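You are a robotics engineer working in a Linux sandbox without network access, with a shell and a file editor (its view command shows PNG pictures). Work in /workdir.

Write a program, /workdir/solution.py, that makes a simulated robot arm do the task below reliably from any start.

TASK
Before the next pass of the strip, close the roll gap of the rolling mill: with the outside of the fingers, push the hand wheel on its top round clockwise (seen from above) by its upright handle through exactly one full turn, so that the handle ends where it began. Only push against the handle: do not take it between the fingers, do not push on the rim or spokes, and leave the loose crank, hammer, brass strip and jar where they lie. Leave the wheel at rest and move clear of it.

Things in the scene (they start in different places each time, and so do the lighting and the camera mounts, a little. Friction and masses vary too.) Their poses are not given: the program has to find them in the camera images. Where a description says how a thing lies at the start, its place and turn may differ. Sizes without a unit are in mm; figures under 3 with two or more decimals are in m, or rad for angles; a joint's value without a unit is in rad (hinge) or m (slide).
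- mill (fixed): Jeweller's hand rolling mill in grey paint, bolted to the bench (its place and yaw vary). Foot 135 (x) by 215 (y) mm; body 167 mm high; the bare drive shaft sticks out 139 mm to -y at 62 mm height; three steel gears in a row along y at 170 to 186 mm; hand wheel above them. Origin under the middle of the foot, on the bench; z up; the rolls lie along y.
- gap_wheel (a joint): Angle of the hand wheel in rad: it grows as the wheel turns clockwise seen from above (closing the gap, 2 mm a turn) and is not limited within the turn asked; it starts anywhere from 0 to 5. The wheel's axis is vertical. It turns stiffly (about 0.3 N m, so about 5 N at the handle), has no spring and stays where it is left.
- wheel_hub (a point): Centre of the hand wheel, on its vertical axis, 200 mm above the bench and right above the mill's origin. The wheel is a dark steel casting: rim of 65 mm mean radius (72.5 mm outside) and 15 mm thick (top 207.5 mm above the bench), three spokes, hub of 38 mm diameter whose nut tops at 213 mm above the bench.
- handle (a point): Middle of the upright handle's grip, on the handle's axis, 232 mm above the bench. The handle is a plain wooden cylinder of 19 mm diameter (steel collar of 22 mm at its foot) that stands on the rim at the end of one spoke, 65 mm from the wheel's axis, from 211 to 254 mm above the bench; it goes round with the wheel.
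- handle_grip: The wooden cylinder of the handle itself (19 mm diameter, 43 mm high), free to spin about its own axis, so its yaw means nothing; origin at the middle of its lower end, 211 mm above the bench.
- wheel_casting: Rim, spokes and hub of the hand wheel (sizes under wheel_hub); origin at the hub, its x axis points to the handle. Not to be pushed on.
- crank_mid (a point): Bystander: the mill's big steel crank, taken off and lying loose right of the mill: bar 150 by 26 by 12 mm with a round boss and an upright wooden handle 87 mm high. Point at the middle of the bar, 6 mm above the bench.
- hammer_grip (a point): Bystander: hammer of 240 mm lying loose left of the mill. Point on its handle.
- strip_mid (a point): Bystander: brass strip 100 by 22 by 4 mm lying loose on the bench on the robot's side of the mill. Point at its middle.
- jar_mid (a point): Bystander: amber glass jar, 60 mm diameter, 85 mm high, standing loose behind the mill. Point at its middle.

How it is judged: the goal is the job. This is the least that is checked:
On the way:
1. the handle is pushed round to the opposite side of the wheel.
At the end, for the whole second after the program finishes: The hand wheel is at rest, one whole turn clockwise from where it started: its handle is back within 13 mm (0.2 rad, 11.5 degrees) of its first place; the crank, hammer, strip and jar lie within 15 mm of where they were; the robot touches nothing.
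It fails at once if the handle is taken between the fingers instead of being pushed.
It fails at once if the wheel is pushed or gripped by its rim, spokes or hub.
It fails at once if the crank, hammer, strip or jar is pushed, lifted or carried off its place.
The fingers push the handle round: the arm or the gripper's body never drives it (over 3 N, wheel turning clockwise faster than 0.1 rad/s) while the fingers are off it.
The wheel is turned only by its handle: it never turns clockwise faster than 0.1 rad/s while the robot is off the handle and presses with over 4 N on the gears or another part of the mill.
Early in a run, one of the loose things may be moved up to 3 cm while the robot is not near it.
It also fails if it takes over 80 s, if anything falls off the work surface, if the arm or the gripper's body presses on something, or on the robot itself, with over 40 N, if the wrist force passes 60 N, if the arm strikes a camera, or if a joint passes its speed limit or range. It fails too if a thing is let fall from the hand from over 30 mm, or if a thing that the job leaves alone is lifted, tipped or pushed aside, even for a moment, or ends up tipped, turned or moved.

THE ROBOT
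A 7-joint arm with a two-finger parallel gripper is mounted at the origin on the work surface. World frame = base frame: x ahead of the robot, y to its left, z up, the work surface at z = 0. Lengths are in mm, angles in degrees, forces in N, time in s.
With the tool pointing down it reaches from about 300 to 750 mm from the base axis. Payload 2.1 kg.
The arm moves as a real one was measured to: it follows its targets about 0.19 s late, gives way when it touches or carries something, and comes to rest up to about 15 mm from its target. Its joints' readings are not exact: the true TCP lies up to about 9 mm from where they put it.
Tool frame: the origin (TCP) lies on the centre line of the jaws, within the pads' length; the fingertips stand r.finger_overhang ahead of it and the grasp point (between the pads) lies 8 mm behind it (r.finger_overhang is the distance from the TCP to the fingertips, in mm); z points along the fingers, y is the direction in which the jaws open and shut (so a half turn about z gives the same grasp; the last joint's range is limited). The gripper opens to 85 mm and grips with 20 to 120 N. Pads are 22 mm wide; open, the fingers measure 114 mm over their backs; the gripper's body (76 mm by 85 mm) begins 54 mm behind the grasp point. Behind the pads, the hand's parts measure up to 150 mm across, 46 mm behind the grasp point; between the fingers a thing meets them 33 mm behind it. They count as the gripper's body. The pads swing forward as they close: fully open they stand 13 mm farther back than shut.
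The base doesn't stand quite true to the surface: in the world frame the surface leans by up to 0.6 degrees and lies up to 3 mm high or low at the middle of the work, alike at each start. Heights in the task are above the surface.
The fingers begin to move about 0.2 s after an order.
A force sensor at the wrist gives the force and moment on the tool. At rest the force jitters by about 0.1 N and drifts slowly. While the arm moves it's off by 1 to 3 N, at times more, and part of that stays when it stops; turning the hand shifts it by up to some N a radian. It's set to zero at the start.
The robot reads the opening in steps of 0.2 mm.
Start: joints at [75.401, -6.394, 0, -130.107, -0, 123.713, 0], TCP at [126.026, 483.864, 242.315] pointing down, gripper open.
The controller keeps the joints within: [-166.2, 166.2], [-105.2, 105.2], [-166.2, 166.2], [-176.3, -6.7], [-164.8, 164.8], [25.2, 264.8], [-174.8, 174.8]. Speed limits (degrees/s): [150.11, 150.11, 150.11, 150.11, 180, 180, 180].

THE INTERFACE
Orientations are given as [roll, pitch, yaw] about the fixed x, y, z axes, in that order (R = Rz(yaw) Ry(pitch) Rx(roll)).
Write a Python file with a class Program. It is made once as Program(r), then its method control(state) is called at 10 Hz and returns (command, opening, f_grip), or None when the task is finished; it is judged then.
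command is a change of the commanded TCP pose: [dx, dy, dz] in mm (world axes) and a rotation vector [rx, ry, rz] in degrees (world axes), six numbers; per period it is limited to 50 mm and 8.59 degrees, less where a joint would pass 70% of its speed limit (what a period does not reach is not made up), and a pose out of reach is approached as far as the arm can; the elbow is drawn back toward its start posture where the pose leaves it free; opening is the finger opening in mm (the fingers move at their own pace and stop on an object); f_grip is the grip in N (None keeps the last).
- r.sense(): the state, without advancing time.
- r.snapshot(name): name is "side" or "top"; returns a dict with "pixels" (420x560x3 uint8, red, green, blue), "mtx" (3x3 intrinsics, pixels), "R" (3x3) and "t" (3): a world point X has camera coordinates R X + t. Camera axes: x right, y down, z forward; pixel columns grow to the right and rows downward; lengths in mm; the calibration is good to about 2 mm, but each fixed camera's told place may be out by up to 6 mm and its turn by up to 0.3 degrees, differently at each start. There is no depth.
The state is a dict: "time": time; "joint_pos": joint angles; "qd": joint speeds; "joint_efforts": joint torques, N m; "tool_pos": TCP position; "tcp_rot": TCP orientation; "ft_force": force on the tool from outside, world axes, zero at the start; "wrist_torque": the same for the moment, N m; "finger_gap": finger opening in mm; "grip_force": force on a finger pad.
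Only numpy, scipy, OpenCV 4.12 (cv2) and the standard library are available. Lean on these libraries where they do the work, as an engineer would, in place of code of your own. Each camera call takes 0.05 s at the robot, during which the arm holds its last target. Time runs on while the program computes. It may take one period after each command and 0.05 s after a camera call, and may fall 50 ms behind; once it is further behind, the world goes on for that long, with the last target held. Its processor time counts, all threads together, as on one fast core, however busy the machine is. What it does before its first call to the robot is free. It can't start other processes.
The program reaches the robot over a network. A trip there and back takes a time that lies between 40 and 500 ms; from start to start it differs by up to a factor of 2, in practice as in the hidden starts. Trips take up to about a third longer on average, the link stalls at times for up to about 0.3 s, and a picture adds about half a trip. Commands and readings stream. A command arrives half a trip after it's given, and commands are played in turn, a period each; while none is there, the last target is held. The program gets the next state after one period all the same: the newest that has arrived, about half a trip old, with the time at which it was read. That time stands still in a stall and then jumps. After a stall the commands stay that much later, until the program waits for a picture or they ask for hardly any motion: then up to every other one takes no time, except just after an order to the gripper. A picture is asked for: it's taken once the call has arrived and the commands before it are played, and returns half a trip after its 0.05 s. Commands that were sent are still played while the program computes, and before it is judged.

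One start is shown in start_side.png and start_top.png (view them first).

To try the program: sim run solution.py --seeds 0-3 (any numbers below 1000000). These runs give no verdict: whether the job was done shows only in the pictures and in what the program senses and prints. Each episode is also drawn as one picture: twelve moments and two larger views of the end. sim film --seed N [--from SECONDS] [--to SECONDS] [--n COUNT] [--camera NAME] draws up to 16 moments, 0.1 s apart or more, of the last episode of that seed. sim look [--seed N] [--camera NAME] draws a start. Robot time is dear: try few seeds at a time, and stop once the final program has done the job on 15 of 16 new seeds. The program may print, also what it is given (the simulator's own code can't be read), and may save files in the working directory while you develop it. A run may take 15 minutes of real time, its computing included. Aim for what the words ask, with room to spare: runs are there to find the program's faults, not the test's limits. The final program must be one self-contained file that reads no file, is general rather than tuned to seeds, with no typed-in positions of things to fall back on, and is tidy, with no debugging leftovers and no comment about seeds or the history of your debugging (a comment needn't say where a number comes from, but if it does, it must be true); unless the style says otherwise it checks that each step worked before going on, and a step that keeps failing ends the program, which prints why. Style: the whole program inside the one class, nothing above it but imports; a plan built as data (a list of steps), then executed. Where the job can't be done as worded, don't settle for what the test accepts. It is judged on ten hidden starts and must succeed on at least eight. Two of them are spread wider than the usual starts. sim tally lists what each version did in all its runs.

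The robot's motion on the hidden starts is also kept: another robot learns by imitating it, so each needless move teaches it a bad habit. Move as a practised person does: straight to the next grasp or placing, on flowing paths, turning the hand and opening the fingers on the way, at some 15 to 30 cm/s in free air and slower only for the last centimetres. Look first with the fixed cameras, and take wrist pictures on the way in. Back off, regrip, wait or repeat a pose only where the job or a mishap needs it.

View /workdir/start_side.png

View /workdir/start_top.png

```bash
cd /workdir; ls -la; sim --help; sim run --help; sim look --help; sim film --help; python3 -V; nproc
```

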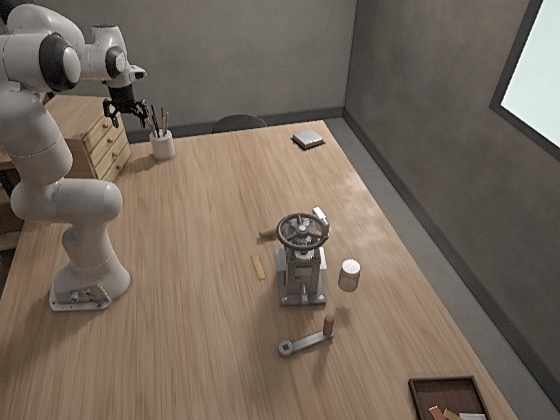

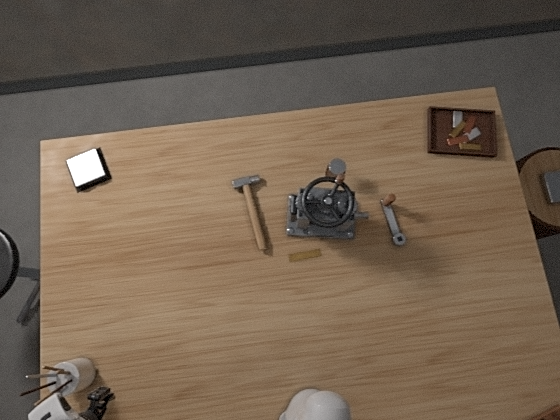

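```text
total 660
drwxr-xr-x  3 agent agent   4096 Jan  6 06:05 .
drwxr-xr-x 23 root  root    4096 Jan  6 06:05 ..
drwxr-xr-x  2 agent agent   4096 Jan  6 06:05 pics
-rw-r--r--  1 agent agent 319860 Jan  1  1970 start_side.png
-rw-r--r--  1 agent agent 337945 Jan  1  1970 start_top.png
usage: sim [-h] {run,look,film,tally} ...

positional arguments:
  {run,look,film,tally}

options:
  -h, --help            show this help message and exit
usage: sim run [-h] [--seeds SEEDS] [--film] program

positional arguments:
  program

options:
  -h, --help     show this help message and exit
  --seeds SEEDS
  --film
usage: sim look [-h] [--seed SEED] [--camera CAMERA]

options:
  -h, --help       show this help message and exit
  --seed SEED
  --camera CAMERA
usage: sim film [-h] [--seed SEED] [--from START] [--to STOP] [--n N]
                [--camera CAMERA]

options:
  -h, --help       show this help message and exit
  --seed SEED
  --from START
  --to STOP
  --n N
  --camera CAMERA
Python 3.13.15
4
```

```bash
cd /workdir; mkdir -p data; cat > grab.py <<'E'
import numpy as np, pickle, time, os
class Program:
    def __init__(s,r):
        s.r=r
    def control(s,st):
        d={n:s.r.snapshot(n) for n in ("top","side")}
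        d['st']=st
        d['st2']=s.r.sense()
        k=len(os.listdir('data'))
        pickle.dump(d,open(f'data/g{k:03d}_{os.getpid()}.pkl','wb'))
        print(k,st,s.r.finger_overhang,[a for a in dir(s.r) if a[0]!='_'], d['st2']['time'])
        for n in ("top","side"):
            print(d[n]['mtx'],d[n]['R'],-d[n]['R'].T@d[n]['t'])
        return None
E
sim run grab.py --seeds 0-1; ls data pics; sim look --seed 2; sim tally
```

```text
seed 0: ran (1.81 s)
  peaks (forces smoothed over 0.04 s; joint_speed as a share of its limit): {'wrist_N': 0.03, 'joint_speed': 0.0}
  printed:
    1 {'time': 0.0, 'joint_pos': array([ 7.54009932e+01, -6.29420091e+00,  4.81485579e-04, -1.30137957e+02,
            6.11985856e-07,  1.23721971e+02,  4.70763182e-04]), 'qd': array([-0.20753934, -0.06625544, -0.16828091, -0.00795224,  0.08883092,
            0.31392134,  0.0178817 ]), 'joint_efforts': array([ -0.14311722, -26.86222484,  -0.21009762,  23.16436662,
             0.66209368,   2.46707972,   0.07979377]), 'tool_pos': array([125.93844033, 483.53570912, 241.21351902]), 'tcp_rot': array([1.79999947e+02, 1.21784343e-01, 7.54010005e+01]), 'ft_force': array([0., 0., 0.]), 'wrist_torque': array([-0.00224233, -0.00145042, -0.00337282]), 'grip_force': 0.0, 'finger_gap': 85.491} 11.0 ['PlanningError', 'finger_overhang', 'sense', 'snapshot'] 0.425
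    [[406.19859009   0.         281.90810997]
     [  0.         406.19859009 210.63995493]
     [  0.           0.           1.        ]] [[-2.40503108e-02 -9.99710683e-01 -3.63362635e-04]
     [-9.74597369e-01  2.35271063e-02 -2.22725039e-01]
     [ 2.22669150e-01 -5.00247414e-03 -9.74881236e-01]] [ 323.29771677   19.40843489 1266.76730309]
    [[403.30264354   0.         281.40116963]
     [  0.         403.30264354 208.89746175]
     [  0.           0.           1.        ]] [[ 0.96370175 -0.26696621  0.00282363]
     [-0.17672678 -0.64580908 -0.74276394]
     [ 0.2001164   0.71530391 -0.66954742]] [ 329.09039632 -876.81381929  987.36345527]
seed 1: ran (1.72 s)
  peaks (forces smoothed over 0.04 s; joint_speed as a share of its limit): {'wrist_N': 0.03, 'joint_speed': 0.0}
  printed:
    0 {'time': 0.0, 'joint_pos': array([ 7.54012974e+01, -6.29392208e+00,  5.71755289e-05, -1.30138259e+02,
            8.65601664e-05,  1.23722776e+02, -1.30618220e-04]), 'qd': array([-0.17799177,  0.00878481,  0.21722454,  0.16684974,  0.11419476,
            0.16054637,  0.07577078]), 'joint_efforts': array([ -0.13598699, -26.80916917,  -0.18459182,  23.22752347,
             0.709355  ,   2.48745682,   0.07896306]), 'tool_pos': array([125.93939447, 483.53664554, 241.20992455]), 'tcp_rot': array([-1.79999934e+02,  1.21561260e-01,  7.54014368e+01]), 'ft_force': array([0., 0., 0.]), 'wrist_torque': array([ 0.00332833, -0.00761508,  0.002253  ]), 'grip_force': 0.0, 'finger_gap': 85.491} 11.0 ['PlanningError', 'finger_overhang', 'sense', 'snapshot'] 0.3667
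    [[406.19859009   0.         281.90810997]
     [  0.         406.19859009 210.63995493]
     [  0.           0.           1.        ]] [[-0.0384563  -0.99922846 -0.00797429]
     [-0.97239051  0.03925919 -0.23003352]
     [ 0.23016911 -0.00109212 -0.97315003]] [ 305.8728314    30.02034958 1287.87413817]
    [[403.30264354   0.         281.40116963]
     [  0.         403.30264354 208.89746175]
     [  0.           0.           1.        ]] [[ 0.95673188 -0.28998886 -0.02388653]
     [-0.21350758 -0.64388465 -0.73472925]
     [ 0.19768313  0.70803885 -0.67793979]] [ 328.71253252 -862.45801385 1001.75658304]
2 run
data:
g000_870.pkl
g001_869.pkl

pics:
picture: /workdir/pics/look_1.png
version 1, grab.py: 2 runs, on seeds 0-1; peak wrist force 0 N, highest fall 0 mm, largest shift of a thing to be left alone 0 mm
The program as it stands hasn't run.
```

View /workdir/pics/look_1.png

```bash
cd /workdir; sed -i 's/^        print(k,st.*/        print(d["st2"]["time"])/; /for n in ("top","side"):$/,+1d' grab.py; cat grab.py; sim run grab.py --seeds 2-15 | grep -A3 seed | grep -v peaks | paste -s | cut -c1-1500; ls data pics
```

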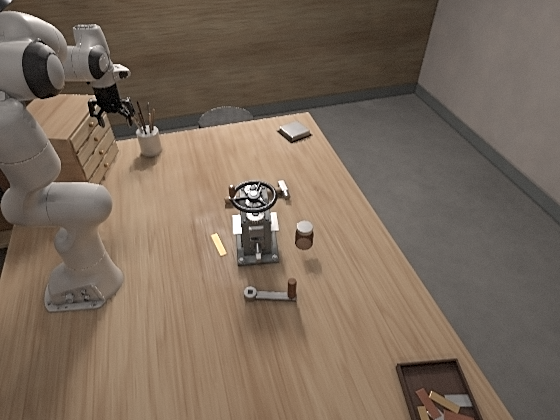

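```text
import numpy as np, pickle, time, os
class Program:
    def __init__(s,r):
        s.r=r
    def control(s,st):
        d={n:s.r.snapshot(n) for n in ("top","side")}
        d['st']=st
        d['st2']=s.r.sense()
        k=len(os.listdir('data'))
        pickle.dump(d,open(f'data/g{k:03d}_{os.getpid()}.pkl','wb'))
        print(d["st2"]["time"])
        return None
seed 2: ran (1.8 s)	  printed:	    0.45	seed 3: ran (1.7 s)	  printed:	    0.35	seed 4: ran (1.88 s)	  printed:	    0.5167	seed 5: ran (1.87 s)	  printed:	    0.5083	seed 6: ran (1.77 s)	  printed:	    0.4083	seed 7: ran (1.79 s)	  printed:	    0.4333	seed 8: ran (1.92 s)	  printed:	    0.5333	seed 9: ran (1.92 s)	  printed:	    0.5417	seed 10: ran (1.74 s)	  printed:	    0.375	seed 11: ran (1.69 s)	  printed:	    0.3417	seed 12: ran (1.8 s)	  printed:	    0.425	seed 13: ran (1.92 s)	  printed:	    0.5167	seed 14: ran (1.77 s)	  printed:	    0.4083	seed 15: ran (1.75 s)	  printed:	    0.4
data:
g000_870.pkl
g001_869.pkl
g002_1145.pkl
g003_1144.pkl
g004_1146.pkl
g005_1147.pkl
g006_1531.pkl
g007_1528.pkl
g008_1537.pkl
g009_1534.pkl
g010_1912.pkl
g011_1915.pkl
g012_1918.pkl
g013_1921.pkl
g014_2296.pkl
g015_2299.pkl

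pics:
look_1.png
```

```bash
cd /workdir; cat > mont.py <<'E'
import numpy as np,pickle,glob,cv2
fs=sorted(glob.glob('data/g*.pkl'))
def rect(s,z,cx,cy,half,res):
    n=int(2*half/res)
    xs=cx+half-np.arange(n)*res; ys=cy+half-np.arange(n)*res
    X,Y=np.meshgrid(xs,ys,indexing='ij')
    P=np.stack([X,Y,np.full_like(X,z)],-1)@s['R'].T+s['t']
    p=P@s['mtx'].T
    return cv2.remap(s['pixels'],(p[...,0]/p[...,2]).astype('f4'),(p[...,1]/p[...,2]).astype('f4'),cv2.INTER_CUBIC)
for cam in ('top','side'):
    t=[rect(pickle.load(open(f,'rb'))[cam],203,530,0,220,1.1) for f in fs]
    im=np.vstack([np.hstack(t[i:i+4]) for i in range(0,16,4)])
    cv2.imwrite(f'm_{cam}.png',im[...,::-1])
E
python3 mont.py
```

View /workdir/m_top.png

View /workdir/m_side.png

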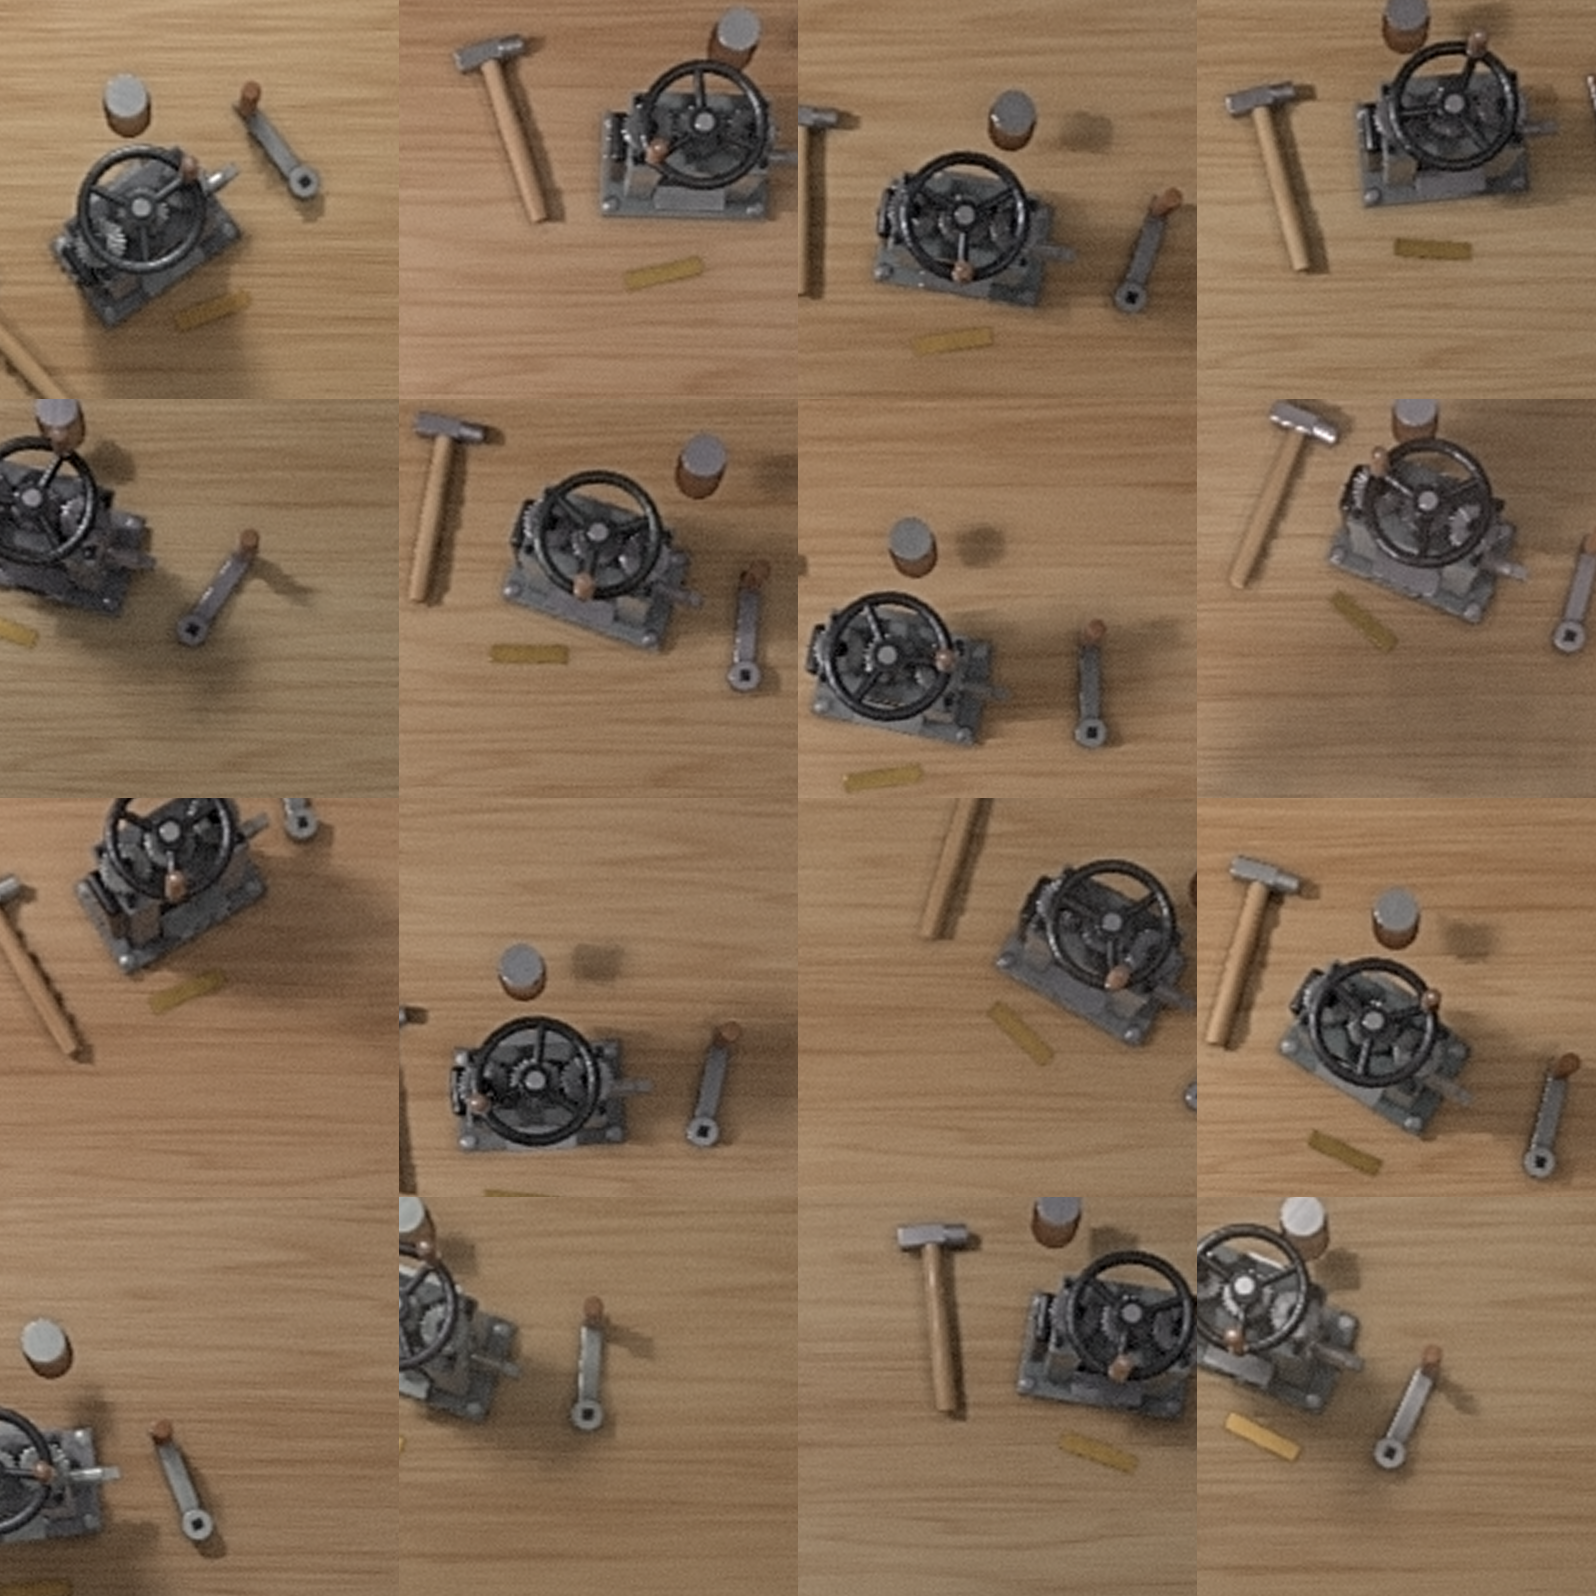

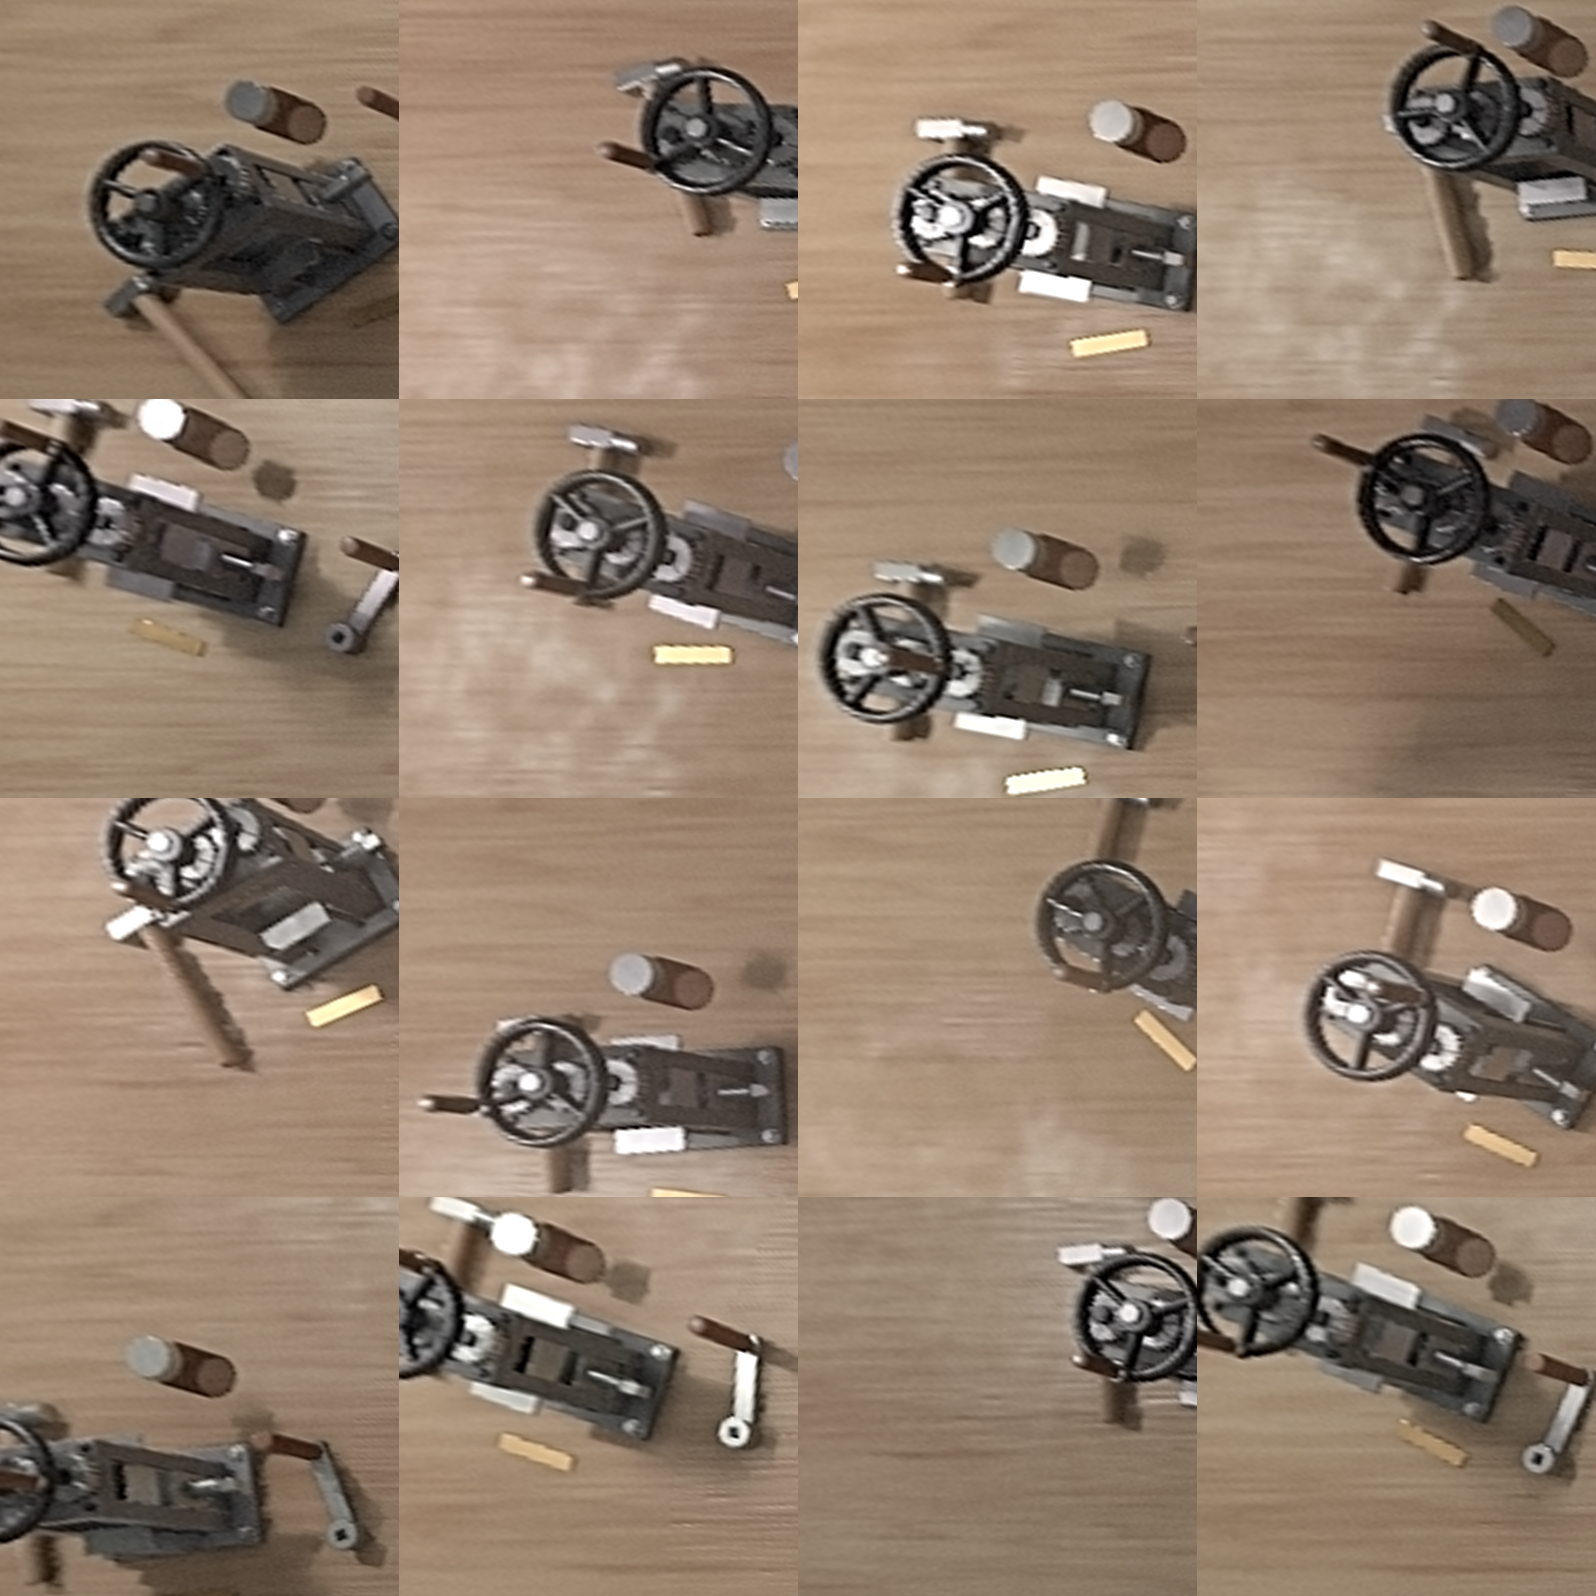

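```bash
cd /workdir; cat > vis.py <<'E'
import numpy as np,pickle,glob,cv2,time
from scipy import ndimage, optimize
def project(s,P):
    p=(P@s['R'].T+s['t'])@s['mtx'].T
    return (p[...,:2]/p[...,2:]).astype('f4')
def sample(s,img,P):
    uv=project(s,P)
    return cv2.remap(img,uv.reshape(-1,uv.shape[-2],2),None,cv2.INTER_LINEAR,borderMode=cv2.BORDER_REPLICATE).reshape(P.shape[:-1]+img.shape[2:])
def prep(s):
    rgb=s['pixels'].astype('f4')+8
    s['lum']=np.log(rgb.mean(2)); s['warm']=np.log(rgb[...,0]/rgb[...,2])
    return s
def polar(c,r,a,z):
    r,a,z=np.broadcast_arrays(r,a,z)
    return np.stack([c[0]+r*np.cos(a),c[1]+r*np.sin(a),z],-1).astype(float)
def ringmap(s):
    step=2.5
    xs=np.arange(150,950,step); ys=np.arange(-550,550,step)
    X,Y=np.meshgrid(xs,ys,indexing='ij')
    P=np.stack([X,Y,np.full_like(X,200)],-1)
    lum=sample(s,s['lum'],P)
    k=np.arange(-35,36)*step; r=np.hypot(*np.meshgrid(k,k))
    rim=(abs(r-65)<6).astype('f4'); out=(abs(r-80)<5).astype('f4'); inn=(abs(r-50)<5).astype('f4')
    ker=.7*out/out.sum()+.3*inn/inn.sum()-rim/rim.sum()
    return xs,ys,cv2.filter2D(lum,-1,ker)
def refine(s,c):
    a=np.linspace(0,2*np.pi,120,endpoint=False)[:,None]
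    r=np.arange(62,84,.5)[None]
    eye=-s['R'].T@s['t']
    for it in range(2):
        v=np.r_[c,200]-eye; v/=np.linalg.norm(v)
        e=np.c_[np.cos(a),np.sin(a),0*a]; tg=np.c_[-np.sin(a),np.cos(a),0*a]
        n=np.cross(tg,v); n/=np.linalg.norm(n,axis=1,keepdims=True)
        half=7.5/abs((n*e).sum(1))
        rr=65+half[:,None]+np.arange(-8,8.1,.5)[None]
        P=polar(c,rr,a,200.)
        g=ndimage.gaussian_filter1d(sample(s,np.exp(s['lum']),P),2,axis=1,order=1,mode='nearest')
        j=g.argmax(1); w=g.max(1); w=np.clip(w/np.percentile(w,70),0,1)**2
        d=(j-16)*.5
        f=optimize.least_squares(lambda p:w*(e[:,:2]@p[:2]+p[2]-d),np.zeros(3),loss='cauchy',f_scale=1.)
        c=c+f.x[:2]
    return c,f.x[2],np.mean(abs(e[:,:2]@f.x[:2]+f.x[2]-d)<2)
if __name__=='__main__':
  for f in sorted(glob.glob('data/g*.pkl')):
    d=pickle.load(open(f,'rb')); o=[]
    for cam in('top','side'):
        s=prep(d[cam]); xs,ys,m=ringmap(s)
        i,j=np.unravel_index(m.argmax(),m.shape); c=np.array([xs[i],ys[j]]); b=m.max()
        m2=m.copy(); m2[max(i-10,0):i+10,max(j-10,0):j+10]=0
        c2,dr,q=refine(s,c); o.append(c2)
        print(cam,c,'%.2f %.2f'%(b,m2.max()),c2.round(1),'%.1f %.2f'%(dr,q),end=' | ')
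    print((o[1]-o[0]).round(1))
E
python3 vis.py
```

```text
top [757.5 540. ] 0.49 0.40 [758.7 537.1] 1.7 0.38 | side [522.5  47.5] 0.52 0.30 [524.   49.5] -0.8 0.66 | [-234.7 -487.6]
top [770.  547.5] 0.70 0.44 [769.1 548.3] -3.0 0.33 | side [ 607.5 -120. ] 0.75 0.32 [ 609.1 -116.2] -2.8 0.60 | [-160.  -664.5]
top [750.  547.5] 0.64 0.59 [748.6 542.4] -3.0 0.34 | side [510.  40.] 1.12 0.41 [509.6  39.2] -4.3 0.69 | [-239.  -503.2]
top [765.  547.5] 0.78 0.54 [765.9 540.2] -5.0 0.35 | side [632.5 -65. ] 0.97 0.33 [636.4 -62.5] -3.7 0.62 | [-129.6 -602.7]
top [762.5 547.5] 0.97 0.59 [759.5 549.4] -3.0 0.36 | side [637.5 187.5] 1.15 0.38 [638.7 190.2] -1.8 0.57 | [-120.8 -359.2]
top [760.  547.5] 0.65 0.58 [757.8 541.3] -5.9 0.34 | side [600.   0.] 0.59 0.24 [ 6.023e+02 -2.000e-01] -2.9 0.67 | [-155.6 -541.5]
top [757.5 547.5] 0.72 0.58 [756.6 548.7] -3.0 0.35 | side [465. 125.] 0.92 0.27 [467.2 125.5] -3.1 0.68 | [-289.3 -423.1]
top [762.5 547.5] 0.53 0.39 [763.8 548.9] -2.4 0.40 | side [642.5 -27.5] 0.99 0.32 [641.6 -27.2] -1.3 0.74 | [-122.1 -576.2]
top [770.  547.5] 0.73 0.48 [769.6 550.2] -4.4 0.39 | side [695.  30.] 0.72 0.32 [694.9  30. ] -2.3 0.53 | [ -74.7 -520.2]
top [767.5 547.5] 0.74 0.62 [767.2 547.1] -5.0 0.33 | side [437.5  62.5] 0.60 0.23 [439.3  64.2] -3.6 0.67 | [-327.9 -482.9]
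top [770.  547.5] 0.55 0.41 [770.9 548.8] -2.1 0.28 | side [ 612.5 -115. ] 0.39 0.24 [ 611.7 -112.8] -0.7 0.71 | [-159.2 -661.6]
top [755.  547.5] 0.88 0.58 [755.5 547.8] -4.0 0.29 | side [510.  30.] 0.60 0.25 [508.   31.5] -3.6 0.62 | [-247.4 -516.3]
top [762.5 547.5] 0.69 0.46 [758.2 551.4] -1.7 0.34 | side [440.  232.5] 0.80 0.30 [438.1 238.4] -2.6 0.64 | [-320.2 -313.1]
top [630.  222.5] 0.42 0.35 [631.2 227.4] -0.2 0.79 | side [620.  222.5] 1.14 0.39 [622.9 227.6] -0.9 0.53 | [-8.3  0.2]
top [765. 540.] 0.66 0.52 [767.6 545.4] -1.7 0.34 | side [ 617.5 -155. ] 1.19 0.31 [ 619.6 -150.9] -0.5 0.59 | [-147.9 -696.3]
top [647.5 162.5] 0.41 0.32 [650.1 167.3] -0.6 0.67 | side [647.5 160. ] 1.02 0.36 [646.9 163.4] -2.3 0.54 | [-3.2 -3.9]
```

```bash
cd /workdir; cat > vis2.py <<'E'
from vis import *
def ringmap(s):
    step=2.5
    xs=np.arange(200,900,step); ys=np.arange(-500,500,step)
    X,Y=np.meshgrid(xs,ys,indexing='ij')
    P=np.stack([X,Y,np.full_like(X,200)],-1)
    lum=cv2.GaussianBlur(sample(s,s['lum'],P),(0,0),1)
    gx=cv2.Sobel(lum,-1,1,0)/8; gy=cv2.Sobel(lum,-1,0,1)/8
    n=np.hypot(gx,gy)+.04
    gx/=n; gy/=n
    k=np.arange(-32,33)*step; U,V=np.meshgrid(k,k); r=np.hypot(U,V)+1e-6
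    out=np.exp(-.5*((r-73)/2)**2); inn=np.exp(-.5*((r-57)/2)**2)
    w=.65*out/out.sum()-.35*inn/inn.sum()
    return xs,ys,cv2.filter2D(gx,-1,w*U/r)+cv2.filter2D(gy,-1,w*V/r)
if __name__=='__main__':
  D=[]
  for f in sorted(glob.glob('data/g*.pkl')):
    d=pickle.load(open(f,'rb')); o=[]
    for cam in('top','side'):
        t=time.time();s=prep(d[cam]); xs,ys,m=ringmap(s);t=time.time()-t
        i,j=np.unravel_index(m.argmax(),m.shape); c=np.array([xs[i],ys[j]]); b=m.max()
        m2=m.copy(); m2[max(i-10,0):i+10,max(j-10,0):j+10]=0
        c2,dr,q=refine(s,c); o.append((c,c2))
        print(cam,c,'%.2f %.2f'%(b,m2.max()),c2.round(1),'%.1f %.2f'%(dr,q),end=' | ')
    o=np.array(o);D.append((o[1]-o[0]).ravel());print(D[-1].round(1),round(t,3))
  print(np.mean(D,0),np.std(D,0))
E
python3 vis2.py
```

```text
top [517.5  65. ] 0.43 0.28 [519.5  64.9] -1.1 0.72 | side [522.5  47.5] 0.42 0.27 [524.   49.5] -0.8 0.66 | [  5.  -17.5   4.6 -15.4] 0.03
top [ 612.5 -115. ] 0.49 0.23 [ 613.7 -115.1] -0.7 0.80 | side [ 605. -120.] 0.62 0.26 [ 608.8 -116.4] -2.7 0.62 | [-7.5 -5.  -5.  -1.3] 0.037
top [512.5  32.5] 0.51 0.23 [512.3  36.5] -0.7 0.75 | side [510.   37.5] 0.64 0.29 [509.7  39.2] -4.3 0.68 | [-2.5  5.  -2.6  2.7] 0.038
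top [632.5 -62.5] 0.49 0.22 [634.1 -62.4] -0.8 0.70 | side [632.5 -65. ] 0.67 0.29 [636.4 -62.5] -3.7 0.62 | [ 0.  -2.5  2.3 -0.1] 0.038
top [637.5 180. ] 0.52 0.24 [639.  184.2] -0.9 0.72 | side [637.5 187.5] 0.74 0.26 [638.7 190.2] -1.8 0.57 | [ 0.   7.5 -0.3  6. ] 0.029
top [600.   0.] 0.55 0.23 [601.2   1.9] -0.9 0.76 | side [602.5   0. ] 0.58 0.25 [ 6.024e+02 -1.000e-01] -2.8 0.62 | [ 2.5  0.   1.3 -1.9] 0.031
top [467.5 120. ] 0.53 0.21 [467.6 121.1] -0.9 0.78 | side [465. 125.] 0.72 0.27 [467.2 125.5] -3.1 0.68 | [-2.5  5.  -0.4  4.4] 0.037
top [635.  -32.5] 0.50 0.21 [636.5 -33.5] -0.6 0.80 | side [642.5 -27.5] 0.64 0.28 [641.6 -27.2] -1.3 0.74 | [7.5 5.  5.1 6.3] 0.034
top [710.   27.5] 0.50 0.22 [710.3  32.4] -0.8 0.71 | side [697.5  30. ] 0.67 0.28 [695.   29.9] -2.3 0.53 | [-12.5   2.5 -15.3  -2.6] 0.036
top [440.  70.] 0.52 0.28 [439.  70.] -0.7 0.80 | side [437.5  62.5] 0.64 0.25 [439.3  64.2] -3.6 0.67 | [-2.5 -7.5  0.4 -5.8] 0.037
top [ 610. -125.] 0.46 0.25 [ 611.7 -123.9] -0.7 0.72 | side [ 612.5 -115. ] 0.53 0.24 [ 611.7 -112.8] -0.7 0.71 | [ 2.5 10.  -0.  11.1] 0.032
top [502.5  20. ] 0.55 0.22 [503.7  26.1] -0.8 0.74 | side [510.  30.] 0.66 0.30 [508.   31.5] -3.6 0.62 | [ 7.5 10.   4.4  5.4] 0.033
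top [447.5 232.5] 0.47 0.24 [448.9 233.7] -0.7 0.71 | side [437.5 232.5] 0.62 0.28 [437.9 238.4] -2.8 0.68 | [-10.    0.  -10.9   4.7] 0.036
top [630. 225.] 0.50 0.19 [631.2 227.4] -0.3 0.78 | side [620.  222.5] 0.77 0.28 [622.9 227.6] -0.9 0.53 | [-10.   -2.5  -8.3   0.1] 0.039
top [ 617.5 -152.5] 0.47 0.26 [ 620.3 -146.2] -1.0 0.63 | side [ 617.5 -155. ] 0.70 0.28 [ 619.6 -150.9] -0.5 0.59 | [ 0.  -2.5 -0.6 -4.7] 0.035
top [647.5 165. ] 0.48 0.25 [650.2 167.6] -0.5 0.74 | side [647.5 160. ] 0.70 0.28 [646.9 163.4] -2.3 0.54 | [ 0.  -5.  -3.2 -4.2] 0.031
[-1.40625     0.15625    -1.78806629  0.29912907] [5.86093729 6.92982402 5.51200324 6.11376839]
```

```bash
cd /workdir; cat > vis3.py <<'E'
from vis2 import *
A=np.radians(np.arange(0,360,1.))
def spokes(s,c):
    # dark line along the spoke against both its flanks
    r=np.arange(24,56,2.)[None]
    def line(off):
        P=polar(c,r,A[:,None],201.); P[...,0]-=off*np.sin(A)[:,None]; P[...,1]+=off*np.cos(A)[:,None]
        return sample(s,s['lum'],P)
    v=(line(8)+line(-8))/2-(line(-2.5)+line(2.5))/2
    v=np.tanh(v/.3).mean(1)
    return (v+np.roll(v,120)+np.roll(v,240))/3
def wood(s,c):
    z=np.arange(214,250,3.)[None]
    P=polar(c,65.,A[:,None],z)
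    v=0
    for dx,dy in((0,0),(5,0),(-5,0),(0,5),(0,-5)):
        v=v+sample(s,s['warm'],P+[dx,dy,0]).mean(1)/5
    return v
if __name__=='__main__':
  import matplotlib; 
E
python3 -c "import matplotlib" ; cat > t3.py <<'E'
from vis3 import *
T=[]
for f in sorted(glob.glob('data/g*.pkl')):
    d=pickle.load(open(f,'rb')); row=[]
    for cam in('top','side'):
        s=prep(d[cam]); xs,ys,m=ringmap(s)
        i,j=np.unravel_index(m.argmax(),m.shape); c=np.array([xs[i],ys[j]])
        c,dr,q=refine(s,c)
        u=project(s,np.r_[c,210.][None])[0]; k=4 ; x0,y0=(u-[33,33]).round().astype(int)
        im=cv2.resize(s['pixels'][y0:y0+66,x0:x0+66],None,fx=k,fy=k,interpolation=cv2.INTER_CUBIC)
        w=cv2.resize(np.clip(s['warm'][y0:y0+66,x0:x0+66]*300,0,255).astype('u1'),None,fx=k,fy=k,interpolation=cv2.INTER_CUBIC)
        for p in project(s,polar(c,65.,A[::10],200.)):
            cv2.circle(im,tuple(((p-[x0,y0]+.5)*k-.5).round().astype(int)),1,(0,255,0))
        row+=[im,np.dstack([w]*3)]
        sp=spokes(s,c); wd=wood(s,c)
        print(cam,sp[:120].argmax(),sp.max().round(2),wd.argmax(),wd.argmax()%120,end=' | ')
    print(); T.append(np.hstack(row))
cv2.imwrite('m.png',np.hstack([np.vstack(T[:8]),np.vstack(T[8:])])[...,::-1])
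E
python3 t3.py
```

View /workdir/m.png

```text
top 78 0.25 302 62 | side 66 0.54 305 65 | 
top 5 0.47 358 118 | side 6 0.39 132 12 | 
top 66 0.48 7 7 | side 57 0.94 176 56 | 
top 99 0.34 331 91 | side 96 0.33 324 84 | 
top 80 0.3 312 72 | side 93 0.35 331 91 | 
top 31 0.24 4 4 | side 43 0.54 167 47 | 
top 15 0.35 21 21 | side 24 0.79 260 20 | 
top 45 0.42 27 27 | side 66 0.45 53 53 | 
top 71 0.4 5 5 | side 66 0.82 182 62 | 
top 114 0.54 17 17 | side 116 0.56 117 117 | 
top 49 0.24 276 36 | side 57 0.31 185 65 | 
top 27 0.6 280 40 | side 45 0.61 288 48 | 
top 18 0.46 263 23 | side 35 0.29 268 28 | 
top 97 0.34 313 73 | side 11 0.32 318 78 | 
top 49 0.4 277 37 | side 38 0.36 169 49 | 
top 53 0.31 177 57 | side 112 0.31 176 56 | 
Traceback (most recent call last):
  File "<string>", line 1, in <module>
    import matplotlib
ModuleNotFoundError: No module named 'matplotlib'
```

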